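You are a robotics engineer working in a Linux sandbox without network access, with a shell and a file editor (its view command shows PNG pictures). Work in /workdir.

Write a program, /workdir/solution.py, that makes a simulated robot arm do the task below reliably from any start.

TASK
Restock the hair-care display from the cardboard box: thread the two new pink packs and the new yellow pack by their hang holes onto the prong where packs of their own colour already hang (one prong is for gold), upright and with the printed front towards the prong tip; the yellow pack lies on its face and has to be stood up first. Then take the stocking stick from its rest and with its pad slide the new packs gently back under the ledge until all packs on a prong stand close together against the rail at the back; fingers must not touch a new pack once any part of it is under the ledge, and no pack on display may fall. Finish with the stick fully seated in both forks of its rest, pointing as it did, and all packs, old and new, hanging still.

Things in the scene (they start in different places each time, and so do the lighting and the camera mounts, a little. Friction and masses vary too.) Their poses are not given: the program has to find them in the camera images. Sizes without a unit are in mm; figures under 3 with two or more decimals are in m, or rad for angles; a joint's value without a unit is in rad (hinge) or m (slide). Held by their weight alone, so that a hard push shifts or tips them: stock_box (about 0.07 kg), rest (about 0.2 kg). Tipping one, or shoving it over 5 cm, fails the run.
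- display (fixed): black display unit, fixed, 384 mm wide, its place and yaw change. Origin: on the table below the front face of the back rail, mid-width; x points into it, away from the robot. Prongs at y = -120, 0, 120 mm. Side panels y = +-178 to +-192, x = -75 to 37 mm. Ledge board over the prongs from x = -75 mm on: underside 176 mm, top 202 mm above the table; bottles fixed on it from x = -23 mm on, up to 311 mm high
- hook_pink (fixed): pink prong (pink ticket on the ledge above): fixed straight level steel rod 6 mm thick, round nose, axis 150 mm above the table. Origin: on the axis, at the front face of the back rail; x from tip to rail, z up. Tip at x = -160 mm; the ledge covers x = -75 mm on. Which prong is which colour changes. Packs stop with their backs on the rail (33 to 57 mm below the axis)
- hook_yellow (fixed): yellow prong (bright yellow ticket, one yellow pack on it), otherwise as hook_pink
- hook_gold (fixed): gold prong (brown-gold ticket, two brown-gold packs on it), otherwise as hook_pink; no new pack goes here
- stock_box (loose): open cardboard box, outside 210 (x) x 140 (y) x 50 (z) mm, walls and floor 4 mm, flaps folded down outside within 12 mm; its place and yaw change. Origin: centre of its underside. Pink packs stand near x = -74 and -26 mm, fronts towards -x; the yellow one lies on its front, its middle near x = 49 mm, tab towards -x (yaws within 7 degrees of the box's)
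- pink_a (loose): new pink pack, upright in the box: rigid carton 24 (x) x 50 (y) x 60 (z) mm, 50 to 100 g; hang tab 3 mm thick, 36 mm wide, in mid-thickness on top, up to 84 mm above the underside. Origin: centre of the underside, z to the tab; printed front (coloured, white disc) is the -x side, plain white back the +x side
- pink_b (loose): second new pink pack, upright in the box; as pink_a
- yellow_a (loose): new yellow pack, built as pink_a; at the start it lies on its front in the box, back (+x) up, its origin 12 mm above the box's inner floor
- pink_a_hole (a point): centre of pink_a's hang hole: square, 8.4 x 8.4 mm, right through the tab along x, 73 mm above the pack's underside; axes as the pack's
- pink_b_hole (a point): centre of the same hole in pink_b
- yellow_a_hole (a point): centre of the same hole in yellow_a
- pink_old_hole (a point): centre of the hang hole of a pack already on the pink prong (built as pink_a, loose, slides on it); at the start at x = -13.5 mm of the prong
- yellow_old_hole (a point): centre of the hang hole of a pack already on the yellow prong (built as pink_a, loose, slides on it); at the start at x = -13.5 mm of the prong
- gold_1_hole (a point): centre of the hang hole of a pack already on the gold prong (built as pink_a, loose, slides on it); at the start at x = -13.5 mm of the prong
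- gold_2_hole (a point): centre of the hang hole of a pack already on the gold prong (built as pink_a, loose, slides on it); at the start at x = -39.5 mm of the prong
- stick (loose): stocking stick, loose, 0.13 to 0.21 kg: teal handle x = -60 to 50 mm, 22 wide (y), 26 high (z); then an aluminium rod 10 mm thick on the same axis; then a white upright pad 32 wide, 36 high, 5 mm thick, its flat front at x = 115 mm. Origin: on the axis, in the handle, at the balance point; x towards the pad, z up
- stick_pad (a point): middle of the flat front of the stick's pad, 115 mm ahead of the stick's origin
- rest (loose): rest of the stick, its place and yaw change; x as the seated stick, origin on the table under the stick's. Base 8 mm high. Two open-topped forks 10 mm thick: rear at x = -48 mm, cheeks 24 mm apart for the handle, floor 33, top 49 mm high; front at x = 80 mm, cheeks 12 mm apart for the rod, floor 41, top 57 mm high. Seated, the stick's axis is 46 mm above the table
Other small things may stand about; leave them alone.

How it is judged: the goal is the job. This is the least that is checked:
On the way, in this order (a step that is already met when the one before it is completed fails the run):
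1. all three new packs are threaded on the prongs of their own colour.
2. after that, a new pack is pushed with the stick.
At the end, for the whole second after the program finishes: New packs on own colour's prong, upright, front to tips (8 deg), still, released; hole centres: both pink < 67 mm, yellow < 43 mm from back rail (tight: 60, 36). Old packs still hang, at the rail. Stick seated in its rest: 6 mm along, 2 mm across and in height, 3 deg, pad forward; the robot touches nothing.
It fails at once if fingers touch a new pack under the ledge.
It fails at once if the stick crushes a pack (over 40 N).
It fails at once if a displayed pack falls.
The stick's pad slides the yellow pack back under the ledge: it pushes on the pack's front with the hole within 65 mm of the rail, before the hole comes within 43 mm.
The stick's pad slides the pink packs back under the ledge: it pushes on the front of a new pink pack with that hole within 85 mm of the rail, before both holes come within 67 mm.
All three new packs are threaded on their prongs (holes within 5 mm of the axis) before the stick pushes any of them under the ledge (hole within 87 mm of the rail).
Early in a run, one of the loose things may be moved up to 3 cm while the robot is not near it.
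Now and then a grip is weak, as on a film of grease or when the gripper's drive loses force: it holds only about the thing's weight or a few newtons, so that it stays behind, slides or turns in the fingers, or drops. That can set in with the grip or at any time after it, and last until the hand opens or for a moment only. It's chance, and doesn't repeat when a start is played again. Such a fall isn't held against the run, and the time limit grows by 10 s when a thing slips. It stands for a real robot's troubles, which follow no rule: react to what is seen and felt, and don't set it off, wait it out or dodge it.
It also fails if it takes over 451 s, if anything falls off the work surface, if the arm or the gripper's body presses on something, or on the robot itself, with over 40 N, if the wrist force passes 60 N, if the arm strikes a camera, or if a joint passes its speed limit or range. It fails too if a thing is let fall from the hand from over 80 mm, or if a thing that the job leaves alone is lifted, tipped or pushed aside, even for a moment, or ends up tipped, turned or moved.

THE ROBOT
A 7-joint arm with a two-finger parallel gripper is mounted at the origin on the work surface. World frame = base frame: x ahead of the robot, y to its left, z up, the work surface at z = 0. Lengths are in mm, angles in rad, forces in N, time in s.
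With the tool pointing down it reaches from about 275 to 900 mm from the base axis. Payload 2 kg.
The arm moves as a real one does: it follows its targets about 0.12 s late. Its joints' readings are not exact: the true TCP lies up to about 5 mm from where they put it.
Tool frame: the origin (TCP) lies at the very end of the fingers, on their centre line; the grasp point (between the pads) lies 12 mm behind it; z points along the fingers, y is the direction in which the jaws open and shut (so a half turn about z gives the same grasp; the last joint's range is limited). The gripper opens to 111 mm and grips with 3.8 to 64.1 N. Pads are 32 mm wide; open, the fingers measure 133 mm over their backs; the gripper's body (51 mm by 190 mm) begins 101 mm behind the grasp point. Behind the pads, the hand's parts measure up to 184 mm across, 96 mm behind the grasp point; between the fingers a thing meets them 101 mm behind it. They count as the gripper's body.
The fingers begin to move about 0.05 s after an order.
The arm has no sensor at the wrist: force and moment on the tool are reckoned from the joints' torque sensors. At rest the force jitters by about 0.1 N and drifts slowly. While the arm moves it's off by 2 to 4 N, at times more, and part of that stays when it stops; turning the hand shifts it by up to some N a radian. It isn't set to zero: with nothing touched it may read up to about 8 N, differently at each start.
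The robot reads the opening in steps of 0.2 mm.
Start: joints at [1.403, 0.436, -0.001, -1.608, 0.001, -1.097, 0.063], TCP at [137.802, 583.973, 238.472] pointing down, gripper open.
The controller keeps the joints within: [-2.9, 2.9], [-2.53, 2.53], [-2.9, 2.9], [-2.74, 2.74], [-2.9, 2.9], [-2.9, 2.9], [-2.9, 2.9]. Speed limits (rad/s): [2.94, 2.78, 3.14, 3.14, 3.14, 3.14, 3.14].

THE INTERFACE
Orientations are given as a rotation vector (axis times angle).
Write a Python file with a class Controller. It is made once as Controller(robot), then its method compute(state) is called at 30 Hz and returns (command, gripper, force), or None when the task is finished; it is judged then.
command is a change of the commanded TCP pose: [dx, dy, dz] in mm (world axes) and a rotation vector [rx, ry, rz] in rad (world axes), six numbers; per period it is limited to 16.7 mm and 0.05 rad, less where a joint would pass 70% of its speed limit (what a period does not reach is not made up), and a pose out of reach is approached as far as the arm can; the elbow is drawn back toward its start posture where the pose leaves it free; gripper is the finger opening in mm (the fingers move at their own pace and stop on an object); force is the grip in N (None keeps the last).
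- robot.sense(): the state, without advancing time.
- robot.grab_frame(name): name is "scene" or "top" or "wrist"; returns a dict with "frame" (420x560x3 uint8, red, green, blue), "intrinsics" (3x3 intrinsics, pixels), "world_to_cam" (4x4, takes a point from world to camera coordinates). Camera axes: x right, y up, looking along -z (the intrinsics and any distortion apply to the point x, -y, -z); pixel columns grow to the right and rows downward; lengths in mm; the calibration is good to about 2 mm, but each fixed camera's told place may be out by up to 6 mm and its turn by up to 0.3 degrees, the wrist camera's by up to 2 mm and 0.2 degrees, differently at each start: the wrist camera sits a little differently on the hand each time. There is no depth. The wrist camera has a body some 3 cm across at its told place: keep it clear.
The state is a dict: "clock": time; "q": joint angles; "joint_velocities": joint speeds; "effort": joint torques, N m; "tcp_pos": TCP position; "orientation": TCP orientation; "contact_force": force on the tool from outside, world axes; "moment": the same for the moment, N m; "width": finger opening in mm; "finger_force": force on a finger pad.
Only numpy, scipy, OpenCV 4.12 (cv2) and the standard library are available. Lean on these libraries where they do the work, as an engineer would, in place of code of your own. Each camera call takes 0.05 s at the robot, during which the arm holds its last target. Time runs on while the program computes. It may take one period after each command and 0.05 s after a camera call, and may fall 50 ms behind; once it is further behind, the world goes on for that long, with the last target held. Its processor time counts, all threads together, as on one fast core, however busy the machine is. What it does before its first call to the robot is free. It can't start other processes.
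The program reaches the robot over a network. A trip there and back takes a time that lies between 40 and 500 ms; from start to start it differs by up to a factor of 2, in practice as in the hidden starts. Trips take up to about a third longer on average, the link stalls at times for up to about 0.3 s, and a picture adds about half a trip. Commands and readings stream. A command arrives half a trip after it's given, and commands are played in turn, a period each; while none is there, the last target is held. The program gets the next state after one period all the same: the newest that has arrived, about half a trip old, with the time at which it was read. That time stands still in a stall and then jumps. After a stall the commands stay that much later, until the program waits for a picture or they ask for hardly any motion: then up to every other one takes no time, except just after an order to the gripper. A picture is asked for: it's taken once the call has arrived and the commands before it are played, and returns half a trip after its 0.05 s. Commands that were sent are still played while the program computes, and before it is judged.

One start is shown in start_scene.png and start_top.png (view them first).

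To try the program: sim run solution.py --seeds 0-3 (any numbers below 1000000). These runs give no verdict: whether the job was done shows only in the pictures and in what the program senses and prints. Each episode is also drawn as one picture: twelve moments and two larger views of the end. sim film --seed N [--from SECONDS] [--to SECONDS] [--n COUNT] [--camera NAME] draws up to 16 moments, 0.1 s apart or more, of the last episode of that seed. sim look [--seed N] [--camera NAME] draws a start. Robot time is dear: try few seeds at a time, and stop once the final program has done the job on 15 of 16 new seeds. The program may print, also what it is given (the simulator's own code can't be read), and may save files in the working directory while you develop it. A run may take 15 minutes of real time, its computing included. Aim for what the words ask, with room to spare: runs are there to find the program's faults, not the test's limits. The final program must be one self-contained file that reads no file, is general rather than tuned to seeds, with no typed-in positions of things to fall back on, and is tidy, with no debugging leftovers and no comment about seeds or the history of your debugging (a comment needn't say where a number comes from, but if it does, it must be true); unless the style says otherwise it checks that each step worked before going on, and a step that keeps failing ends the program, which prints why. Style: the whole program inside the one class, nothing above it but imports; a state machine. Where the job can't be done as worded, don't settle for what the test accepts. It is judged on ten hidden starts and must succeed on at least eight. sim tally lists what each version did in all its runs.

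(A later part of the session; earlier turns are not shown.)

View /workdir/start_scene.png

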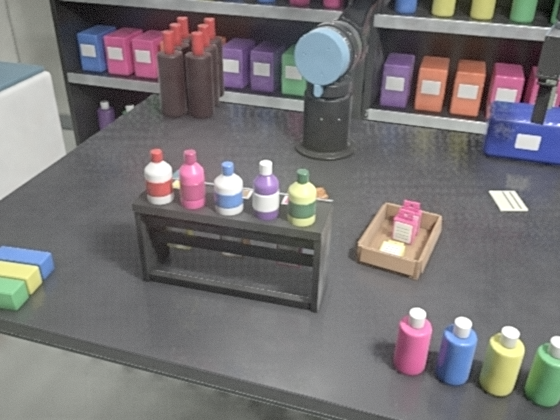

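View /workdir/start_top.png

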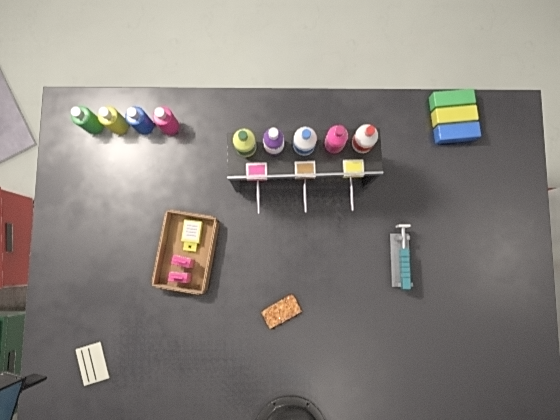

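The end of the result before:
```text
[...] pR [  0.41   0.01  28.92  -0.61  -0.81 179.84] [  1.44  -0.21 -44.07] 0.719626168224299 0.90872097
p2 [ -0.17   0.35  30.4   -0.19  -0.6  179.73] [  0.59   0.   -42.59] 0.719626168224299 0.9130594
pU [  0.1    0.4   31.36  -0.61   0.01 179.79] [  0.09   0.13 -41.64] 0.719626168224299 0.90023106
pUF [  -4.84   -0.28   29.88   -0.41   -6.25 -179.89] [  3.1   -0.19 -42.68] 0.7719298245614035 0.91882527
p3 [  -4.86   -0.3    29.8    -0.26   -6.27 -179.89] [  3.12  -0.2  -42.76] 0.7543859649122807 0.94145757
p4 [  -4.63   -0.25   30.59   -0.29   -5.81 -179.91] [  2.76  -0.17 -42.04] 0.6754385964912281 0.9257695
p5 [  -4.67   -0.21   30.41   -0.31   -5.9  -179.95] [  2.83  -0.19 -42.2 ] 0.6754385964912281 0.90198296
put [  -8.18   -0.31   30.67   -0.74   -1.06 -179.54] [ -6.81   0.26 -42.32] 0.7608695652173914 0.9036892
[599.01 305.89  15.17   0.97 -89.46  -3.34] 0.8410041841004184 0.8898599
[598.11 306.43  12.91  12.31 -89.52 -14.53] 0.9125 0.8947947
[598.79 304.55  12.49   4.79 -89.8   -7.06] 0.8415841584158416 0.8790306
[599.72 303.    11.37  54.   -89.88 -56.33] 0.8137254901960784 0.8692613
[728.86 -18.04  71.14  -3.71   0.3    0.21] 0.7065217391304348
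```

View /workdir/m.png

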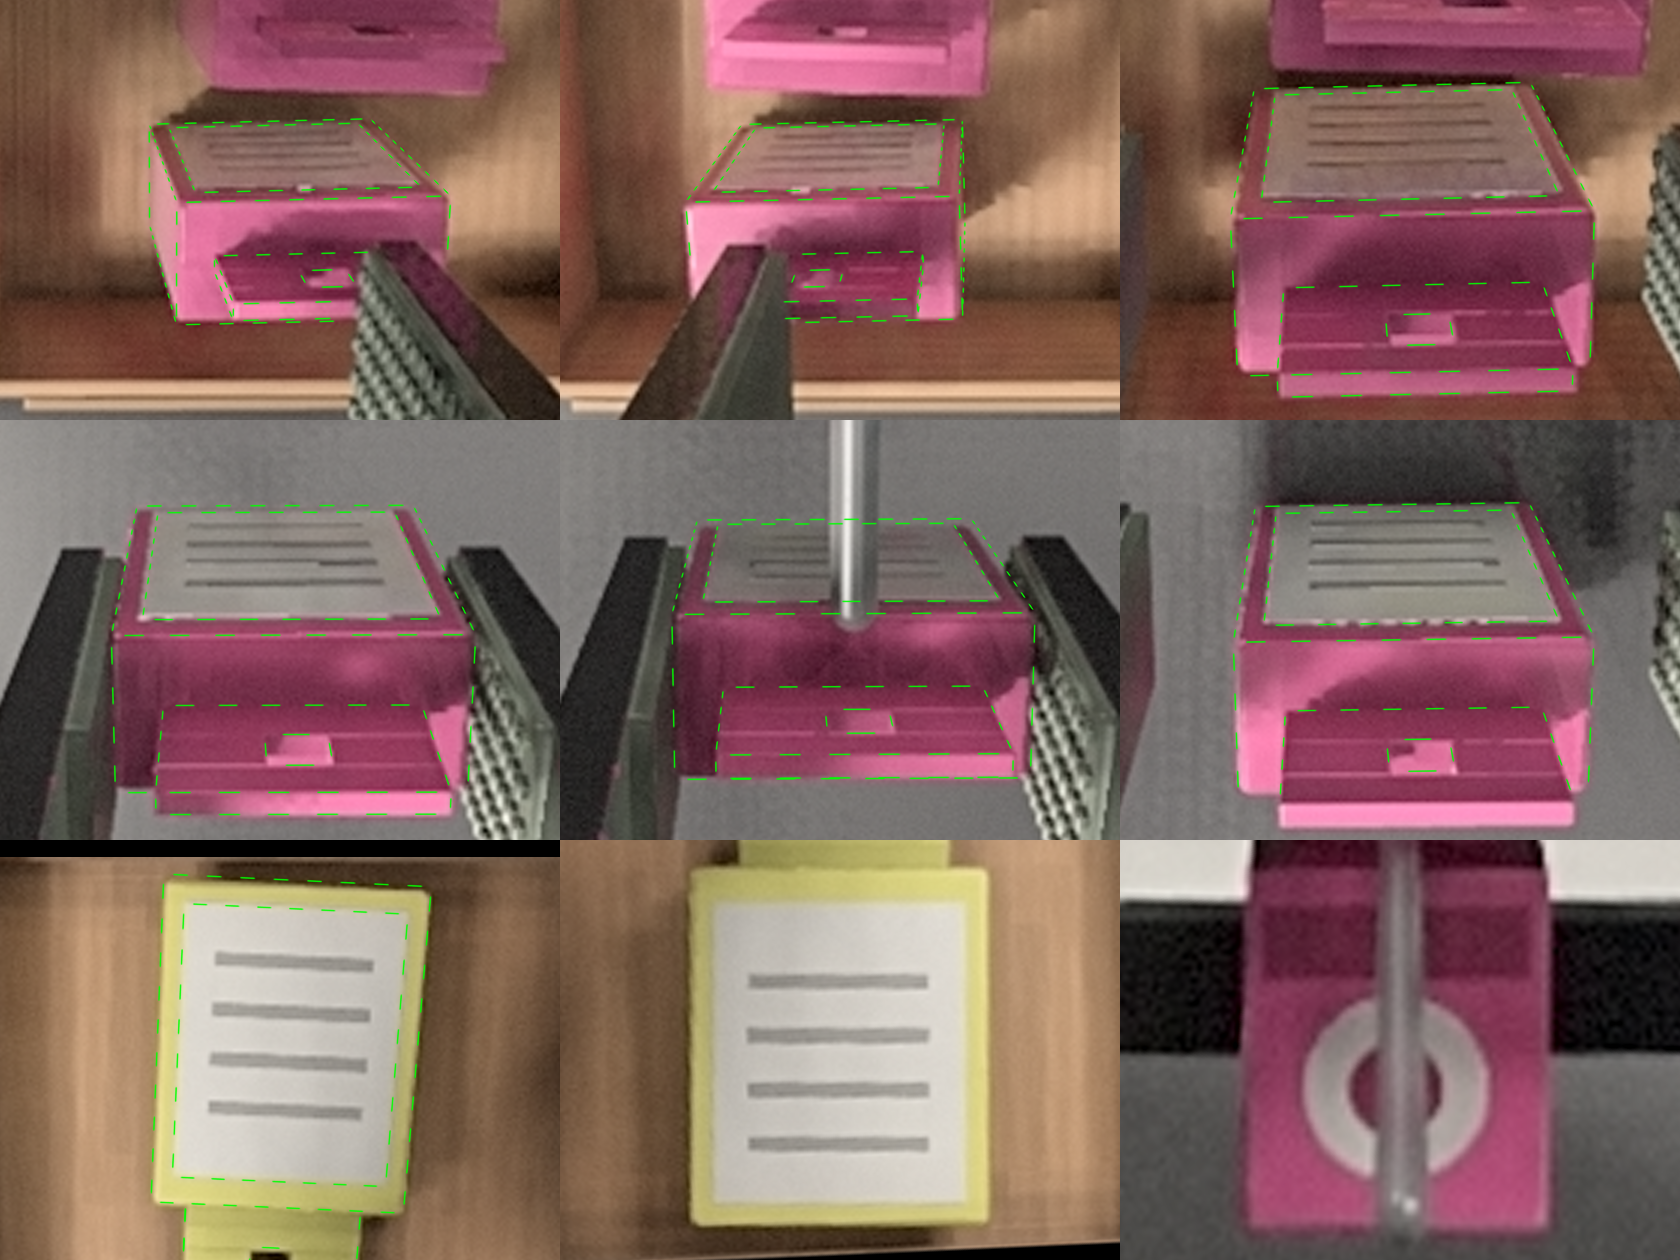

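```bash
cd /workdir; sed -i 's/upright(12.3, 21, 5, 55)/upright(12.3, 21, 4, 54)/' src/models.py; cat src/head0.py src/geom.py src/models.py src/vision.py > dev/v0.py
cat > dev/t2.py <<'E'
from t import *
from v0 import Controller
import collections,warnings;warnings.simplefilter('ignore')
c=Controller();c._build_models();V=load('p2',c);V1=load('p1',c)
M=c.pack_model
def report(P,vs):
    acc=collections.defaultdict(list)
    for v in vs:
        pts,n,pl,w,_=c._find_edges(M,P,v,2,None,np.zeros((0,4,4)))
        px=c._project(v,c._apply(P,pts));miss=pl-(px*n).sum(1)
        for p,nn,m,ww,q in zip(pts,n,miss,w,px):
            e=M['edges'][np.abs(M['edges'][:,0]-p).sum(1).argmin()]
            ax=np.abs(e[1]).argmax();key=tuple('*' if i==ax else round(float(p[i]),1) for i in range(3))
            o=e[4] if e[4].any() else p-[p[0],0,73]
            s=np.sign((c._project(v,c._apply(P,p+o*.1))-q)@nn)
            acc[key].append((m*s,ww))
    for k,a in sorted(acc.items(),key=str):
        a=np.array(a);print('   ',k,len(a),'out px med %.2f sd %.2f w %.2f'%(np.median(a[:,0]),a[:,0].std(),a[:,1].mean()))
vs=[V[n] for n in ['bA','bB','bL','bR','bF','g0']]
P,s=c._fit(M,c._pose(434,317,4),vs,(10,10,10,.3,.3,10),'pink',(8,5,3,2,2));print(p6(P),s);report(P,vs)
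H=np.linalg.inv(V['g0']['tool'])@P;print(p6(H),c._apply(H,[0,0,73]))
vs=[c._from_hand(V[n]) for n in 'pG p0 pL p1 pR p2 pU'.split()]
H,s=c._fit(M,H,vs,(10,2,10,.5,10,.5),'pink',(10,8,5,3,2,2));print(p6(H),c._apply(H,[0,0,73]));report(H,vs)
vs=[V[n] for n in ['bA','bB','bL','bR','bF','g0']]
Y,s=c._fit(M,c._pose(598,306,16,-2,-90),vs,(10,10,10,.3,.3,10),'yellow',(10,8,5,3,2,2));print(p6(Y));report(Y,vs)
mont([cv2.resize(np.uint8(V[n]['image'][215:335,240:380,::-1]),None,fx=6,fy=6,interpolation=cv2.INTER_NEAREST) for n in('pR','g1')]+[cv2.resize(cv2.cvtColor(np.uint8(V['pR']['image'][215:335,240:380]),cv2.COLOR_RGB2YCrCb)[...,[k]*3],None,fx=6,fy=6,interpolation=cv2.INTER_NEAREST) for k in(0,1)],'m.png',2)
E
python3 dev/t2.py
```

View /workdir/m.png

```text
[433.68 316.56   3.     1.34   0.26  -0.04] 0.7786499215070644
    ('*', -18.0, 60.0) 1 out px med -0.38 sd 0.00 w 0.88
    ('*', -18.0, 84.0) 4 out px med 0.47 sd 0.82 w 0.90
    ('*', -25.0, 60.0) 18 out px med -0.67 sd 0.73 w 0.97
    ('*', 18.0, 60.0) 1 out px med -1.22 sd 0.00 w 1.00
    ('*', 18.0, 84.0) 5 out px med 0.38 sd 0.57 w 0.91
    ('*', 25.0, 0.0) 4 out px med -1.33 sd 0.24 w 0.89
    ('*', 25.0, 60.0) 21 out px med 0.15 sd 0.71 w 0.96
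    (-1.5, '*', 84.0) 31 out px med 0.06 sd 0.54 w 0.90
    (-1.5, -18.0, '*') 4 out px med -0.58 sd 0.15 w 1.00
    (-1.5, 18.0, '*') 4 out px med 0.07 sd 0.19 w 0.94
    (-12.0, '*', 60.0) 29 out px med -0.77 sd 0.36 w 0.97
    (-12.0, 25.0, '*') 10 out px med -0.49 sd 0.17 w 0.99
    (1.5, '*', 60.0) 26 out px med -0.55 sd 0.77 w 0.66
    (1.5, '*', 68.8) 6 out px med 0.16 sd 0.69 w 0.95
    (1.5, '*', 77.2) 6 out px med 0.46 sd 0.30 w 1.00
    (1.5, '*', 84.0) 31 out px med -0.05 sd 0.58 w 0.96
    (1.5, -18.0, '*') 16 out px med 0.05 sd 0.63 w 0.96
    (1.5, -4.2, '*') 6 out px med 0.32 sd 0.55 w 0.93
    (1.5, 18.0, '*') 20 out px med -0.09 sd 0.43 w 1.00
    (1.5, 4.2, '*') 6 out px med 0.03 sd 0.49 w 0.79
    (12.0, '*', 0.0) 44 out px med -0.46 sd 0.76 w 0.95
    (12.0, '*', 60.0) 47 out px med -0.29 sd 0.69 w 0.96
    (12.0, -25.0, '*') 46 out px med -0.62 sd 0.60 w 0.90
    (12.0, 25.0, '*') 57 out px med -0.51 sd 0.46 w 0.98
    (12.3, '*', 4.0) 40 out px med -0.41 sd 0.76 w 0.98
    (12.3, '*', 54.0) 42 out px med 0.09 sd 0.65 w 1.00
    (12.3, -21.0, '*') 48 out px med -0.40 sd 0.63 w 0.99
    (12.3, 21.0, '*') 46 out px med -0.71 sd 0.45 w 0.99
[ -0.48   1.01  30.77  -1.33  -0.34 179.95] [ -0.04   0.93 -42.23]
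[ -0.33   0.38  30.9   -0.23  -0.43 179.8 ] [  0.22   0.12 -42.09]
    ('*', -18.0, 84.0) 7 out px med 0.17 sd 0.03 w 1.00
    ('*', -25.0, 60.0) 28 out px med -0.69 sd 0.82 w 0.98
    ('*', 18.0, 84.0) 7 out px med 0.42 sd 0.14 w 0.90
    ('*', 25.0, 60.0) 28 out px med -0.32 sd 0.17 w 0.94
    (-1.5, '*', 84.0) 42 out px med 0.23 sd 0.19 w 0.98
    (-12.0, '*', 60.0) 7 out px med -1.98 sd 0.03 w 1.00
    (1.5, '*', 60.0) 28 out px med 0.06 sd 0.57 w 0.59
    (1.5, '*', 68.8) 7 out px med 0.50 sd 0.06 w 1.00
    (1.5, '*', 77.2) 7 out px med 0.26 sd 0.03 w 1.00
    (1.5, '*', 84.0) 42 out px med 0.41 sd 0.41 w 0.97
    (1.5, -18.0, '*') 28 out px med 0.13 sd 0.16 w 0.98
    (1.5, -4.2, '*') 7 out px med 0.47 sd 0.03 w 1.00
    (1.5, 18.0, '*') 28 out px med 1.18 sd 0.09 w 0.99
    (1.5, 4.2, '*') 6 out px med 0.51 sd 0.20 w 0.62
    (12.0, '*', 0.0) 53 out px med -0.06 sd 0.48 w 0.91
    (12.0, '*', 60.0) 56 out px med -0.35 sd 0.70 w 1.00
    (12.0, -25.0, '*') 70 out px med -1.37 sd 0.96 w 1.00
    (12.0, 25.0, '*') 70 out px med -0.11 sd 0.27 w 0.99
    (12.3, '*', 4.0) 45 out px med -1.56 sd 0.71 w 0.88
    (12.3, '*', 54.0) 49 out px med -0.24 sd 0.48 w 1.00
    (12.3, -21.0, '*') 56 out px med -0.37 sd 0.23 w 1.00
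    (12.3, 21.0, '*') 56 out px med -1.68 sd 0.15 w 1.00
[598.63 305.9   15.15  33.68 -89.79 -35.95]
    ('*', -25.0, 60.0) 12 out px med -1.30 sd 0.29 w 1.00
    ('*', 25.0, 60.0) 4 out px med -0.83 sd 0.25 w 0.98
    (-1.5, 18.0, '*') 4 out px med -0.50 sd 0.20 w 1.00
    (-12.0, '*', 60.0) 10 out px med -0.26 sd 0.72 w 0.96
    (-12.0, 25.0, '*') 4 out px med -1.01 sd 0.30 w 0.75
    (1.5, '*', 60.0) 29 out px med 1.17 sd 0.71 w 0.91
    (1.5, '*', 68.8) 6 out px med -0.93 sd 0.32 w 1.00
    (1.5, '*', 77.2) 6 out px med -0.16 sd 0.28 w 1.00
    (1.5, '*', 84.0) 30 out px med 0.54 sd 0.39 w 1.00
    (1.5, -18.0, '*') 20 out px med 0.28 sd 0.44 w 1.00
    (1.5, -4.2, '*') 6 out px med -0.50 sd 0.45 w 1.00
    (1.5, 18.0, '*') 8 out px med 0.38 sd 0.27 w 1.00
    (1.5, 4.2, '*') 6 out px med -0.14 sd 0.39 w 1.00
    (12.0, '*', 0.0) 8 out px med -0.81 sd 0.35 w 1.00
    (12.0, '*', 60.0) 48 out px med -0.20 sd 0.54 w 1.00
    (12.0, -25.0, '*') 29 out px med -0.22 sd 0.36 w 1.00
    (12.0, 25.0, '*') 29 out px med -0.53 sd 0.42 w 1.00
    (12.3, '*', 4.0) 7 out px med 0.52 sd 0.15 w 0.99
    (12.3, '*', 54.0) 42 out px med -0.25 sd 0.46 w 0.96
    (12.3, -21.0, '*') 22 out px med 0.15 sd 0.37 w 0.98
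    (12.3, 21.0, '*') 21 out px med -0.02 sd 0.38 w 0.97
```

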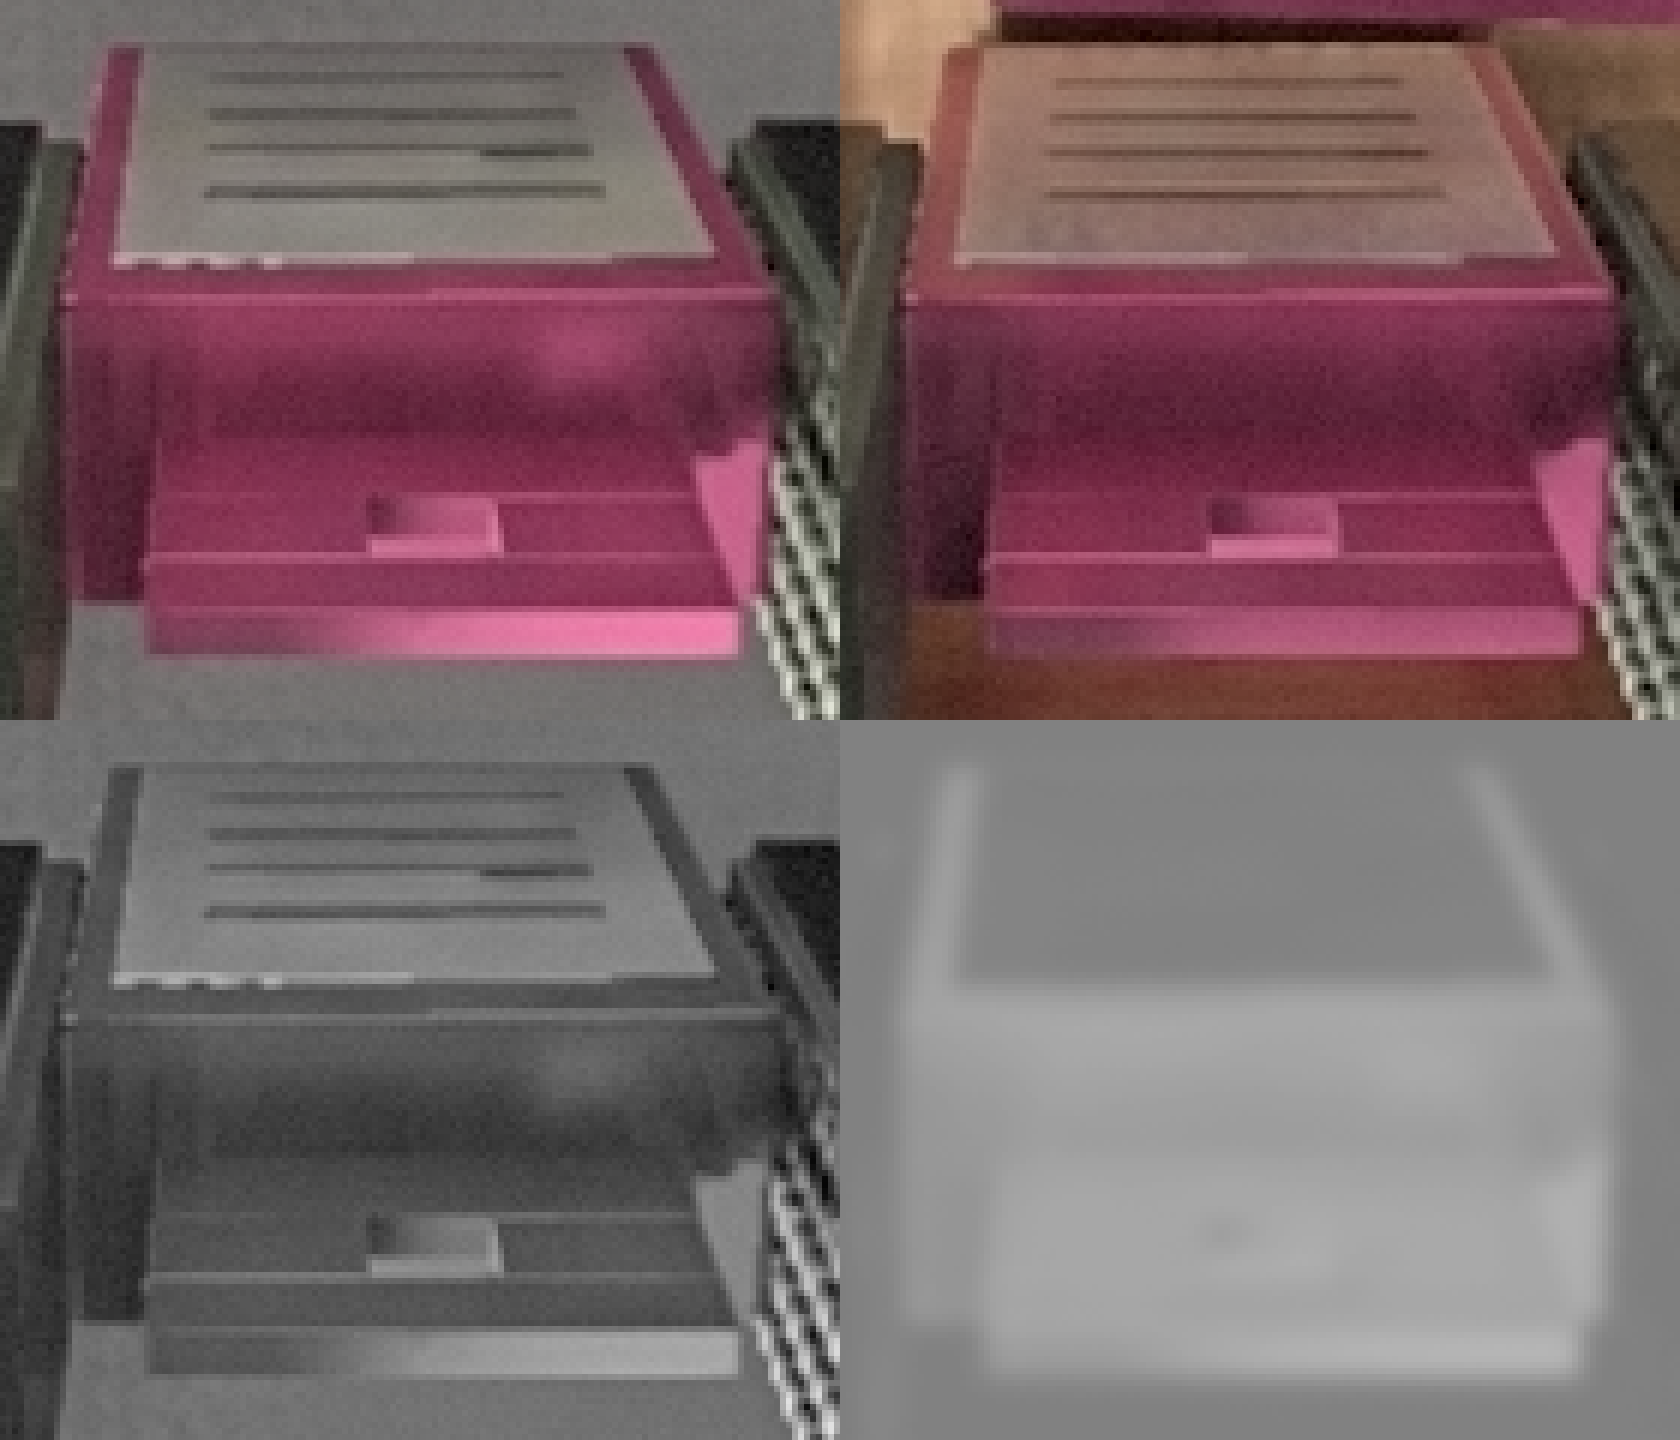

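```bash
cd /workdir; sed -i 's/upright(12.3, 21, 4, 54)/upright(12.3, 21.2, 3.8, 54.2)/; s/(-12, 12, -25, 25, 0, 60)/(-11.8, 11.8, -24.75, 24.75, 0.25, 59.75)/' src/models.py; cat src/head0.py src/geom.py src/models.py src/vision.py > dev/v0.py
cat > dev/t3.py <<'E'
from t import *
from v0 import Controller
import collections,warnings;warnings.simplefilter('ignore')
c=Controller();c._build_models();V=load('p2',c);V1=load('p1',c)
M=c._model(rods=[(-156,-80,y,150,3) for y in c.PRONGS]);M['middle']=np.array([-160,0,150.])
M1=c._model(rods=[(-156,-80,0,150,3)]);M1['middle']=np.array([-160,0,150.])
D0=c._pose(737.5,-19,0,-5)
H=c._pose(0,0,30.8,0,0,180)
for m in (M,M1):
  for names in (['p0','pL','pR','p1','p2','p4'],['p0','pL','pR'],['pL'],['pR'],['pL','p1'],['pR','p1'],['pUF','pUFL','pUFR'],['p3'],['pU'],['p0'],['p1'],['p2'],['p4'],['p5']):
    vs=[V[n] for n in names]
    D,s=c._fit(m,D0,vs,(.01,5,5 if len(vs)>1 or m is M else .01,.01,.01,2),None,(3,3,2,2),screens=np.concatenate([v['tool']@H@c.pack_model['solids'] for v in vs[:0]]+[np.zeros((0,4,4))]));print(names,p6(D)[3],c._apply(D,[-160,0,150]),round(s,2))
    if m is M and len(names)==3: DD=D
    if m is M and len(names)==6: DL=D
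def rect(v,pose,x,y,z,k=6):
    yy,xx=np.meshgrid(y-(np.arange(560)-280)/k,x-(np.arange(420)-210)/k)
    im=np.uint8(cv2.remap(v['image'],np.float32(c._project(v,c._apply(pose,np.dstack([xx,yy,yy*0+z])))),None,cv2.INTER_CUBIC).clip(0,255))[...,::-1].copy()
    for g in range(-200,201,10):
        r=int(round(210-(g-x)*k));cv2.line(im,(0,r),(30,r),(0,255,0));cv2.putText(im,str(g),(32,r+4),0,.4,(0,255,0));cv2.line(im,(270,r),(290,r),(0,255,0))
        r=int(round(280-(g-y)*k));cv2.line(im,(r,0),(r,30),(0,255,0));cv2.putText(im,str(g),(r-8,42),0,.4,(0,255,0))
    return im
out=[rect(V[n],DD,-62,0,202.5) for n in('pUF','pUFL','pUFR')]+[rect(V[n],DL,-150,0,150) for n in('pL','p1')]+[rect(V['pUFL'],DD,-150,120,150)]
S0=c._pose(480,-269,46,10)
vs=[V[n] for n in('s0','sL','sR','s1')]
S,s=c._fit(c.stick_model,S0,vs,(10,10,10,.3,.3,5),'teal',(8,5,3,2,2));print(p6(S),s)
for n in ('s0','sL','sR','s1','s2','s3'): print(n,*(lambda r:(p6(r[0]),r[1]))(c._fit(c.stick_model,S,[V[n]],(10,10,10,.3,.3,5),'teal',(8,5,3,2,2))))
vs=[V[n] for n in('s5','s6','s7')]
R,s=c._fit(c.rest_model,S@c._pose(0,0,-46),vs,(3,3,3,.3,.3,2),None,(3,3,2,2));print(p6(R),s)
R=S@c._pose(0,0,-46)
out+=[rect(V['s5'],R,75,0,8),rect(V['s6'],R,-45,0,8),rect(V['s0'],R,85,0,57),rect(V['s0'],R,-45,0,49),rect(V['s0'],R,-40,0,59),rect(V['s0'],R,35,0,59)]
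mont(out,'m.png')
E
python3 dev/t3.py
```

View /workdir/m.png

```text
['p0', 'pL', 'pR', 'p1', 'p2', 'p4'] -4.784685416965083 [578.11  -5.53 150.21] 0.13
['p0', 'pL', 'pR'] -4.655129813935389 [578.11  -5.67 150.05] 0.24
['pL'] -4.811810270540914 [578.11  -5.34 149.79] 0.0
['pR'] -5.0 [578.11  -5.06 150.  ] 0.0
['pL', 'p1'] -4.846916243392954 [578.11  -5.29 149.68] 0.23
['pR', 'p1'] -5.718142252670956 [578.11  -5.61 149.64] 0.27
['pUF', 'pUFL', 'pUFR'] -4.457896275256201 [578.11  -3.01 150.17] 0.9
['p3'] -4.6890156024536775 [578.11  -5.37 148.69] 0.0
['pU'] -5.0 [578.11  -5.06 150.  ] 0.0
['p0'] -5.0 [578.11  -5.06 150.  ] 0.0
['p1'] -5.0 [578.11  -5.06 150.  ] 0.0
['p2'] -5.0 [578.11  -5.06 150.  ] 0.0
['p4'] -5.0 [578.11  -5.06 150.  ] 0.0
['p5'] -5.0 [578.11  -5.06 150.  ] 0.0
['p0', 'pL', 'pR', 'p1', 'p2', 'p4'] -2.6319473285464943 [578.11  -5.84 148.92] 0.32
['p0', 'pL', 'pR'] -4.49769409305892 [578.11  -5.06 145.42] 0.47
['pL'] -5.0 [578.11  -5.06 150.  ] 0.0
['pR'] -5.0 [578.11  -5.06 150.  ] 0.0
['pL', 'p1'] -5.0 [578.11  -5.06 150.  ] 0.0
['pR', 'p1'] -5.0 [578.11  -5.06 150.  ] 0.0
['pUF', 'pUFL', 'pUFR'] -5.0 [578.11  -5.06 150.  ] 0.0
['p3'] -5.0 [578.11  -5.06 150.  ] 0.0
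['pU'] -5.0 [578.11  -5.06 150.  ] 0.0
['p0'] -5.0 [578.11  -5.06 150.  ] 0.0
['p1'] -5.0 [578.11  -5.06 150.  ] 0.0
['p2'] -5.0 [578.11  -5.06 150.  ] 0.0
['p4'] -5.0 [578.11  -5.06 150.  ] 0.0
['p5'] -5.0 [578.11  -5.06 150.  ] 0.0
[ 473.55 -270.13   36.95   10.73    0.85   -0.3 ] 0.4584717607973422
s0 [ 472.14 -270.36   34.78   10.61    1.11   -0.36] 0.6470588235294118
sL [ 473.83 -271.38   36.81   10.97    0.89   -0.59] 0.611764705882353
sR [ 469.63 -264.19    7.37   10.73    1.02   -0.27] 0.5125
s1 [ 472.26 -270.2    31.9    10.47    0.81   -0.39] 0.484375
s2 [ 471.15 -270.51   41.17   10.83    0.79   -0.63] 0.4915254237288136
s3 [ 472.12 -270.81   36.76   10.58    0.86   -0.34] 0.4745762711864407
[ 476.92 -267.96    0.4    10.54    0.47    0.38] 0.6926406926406926
```

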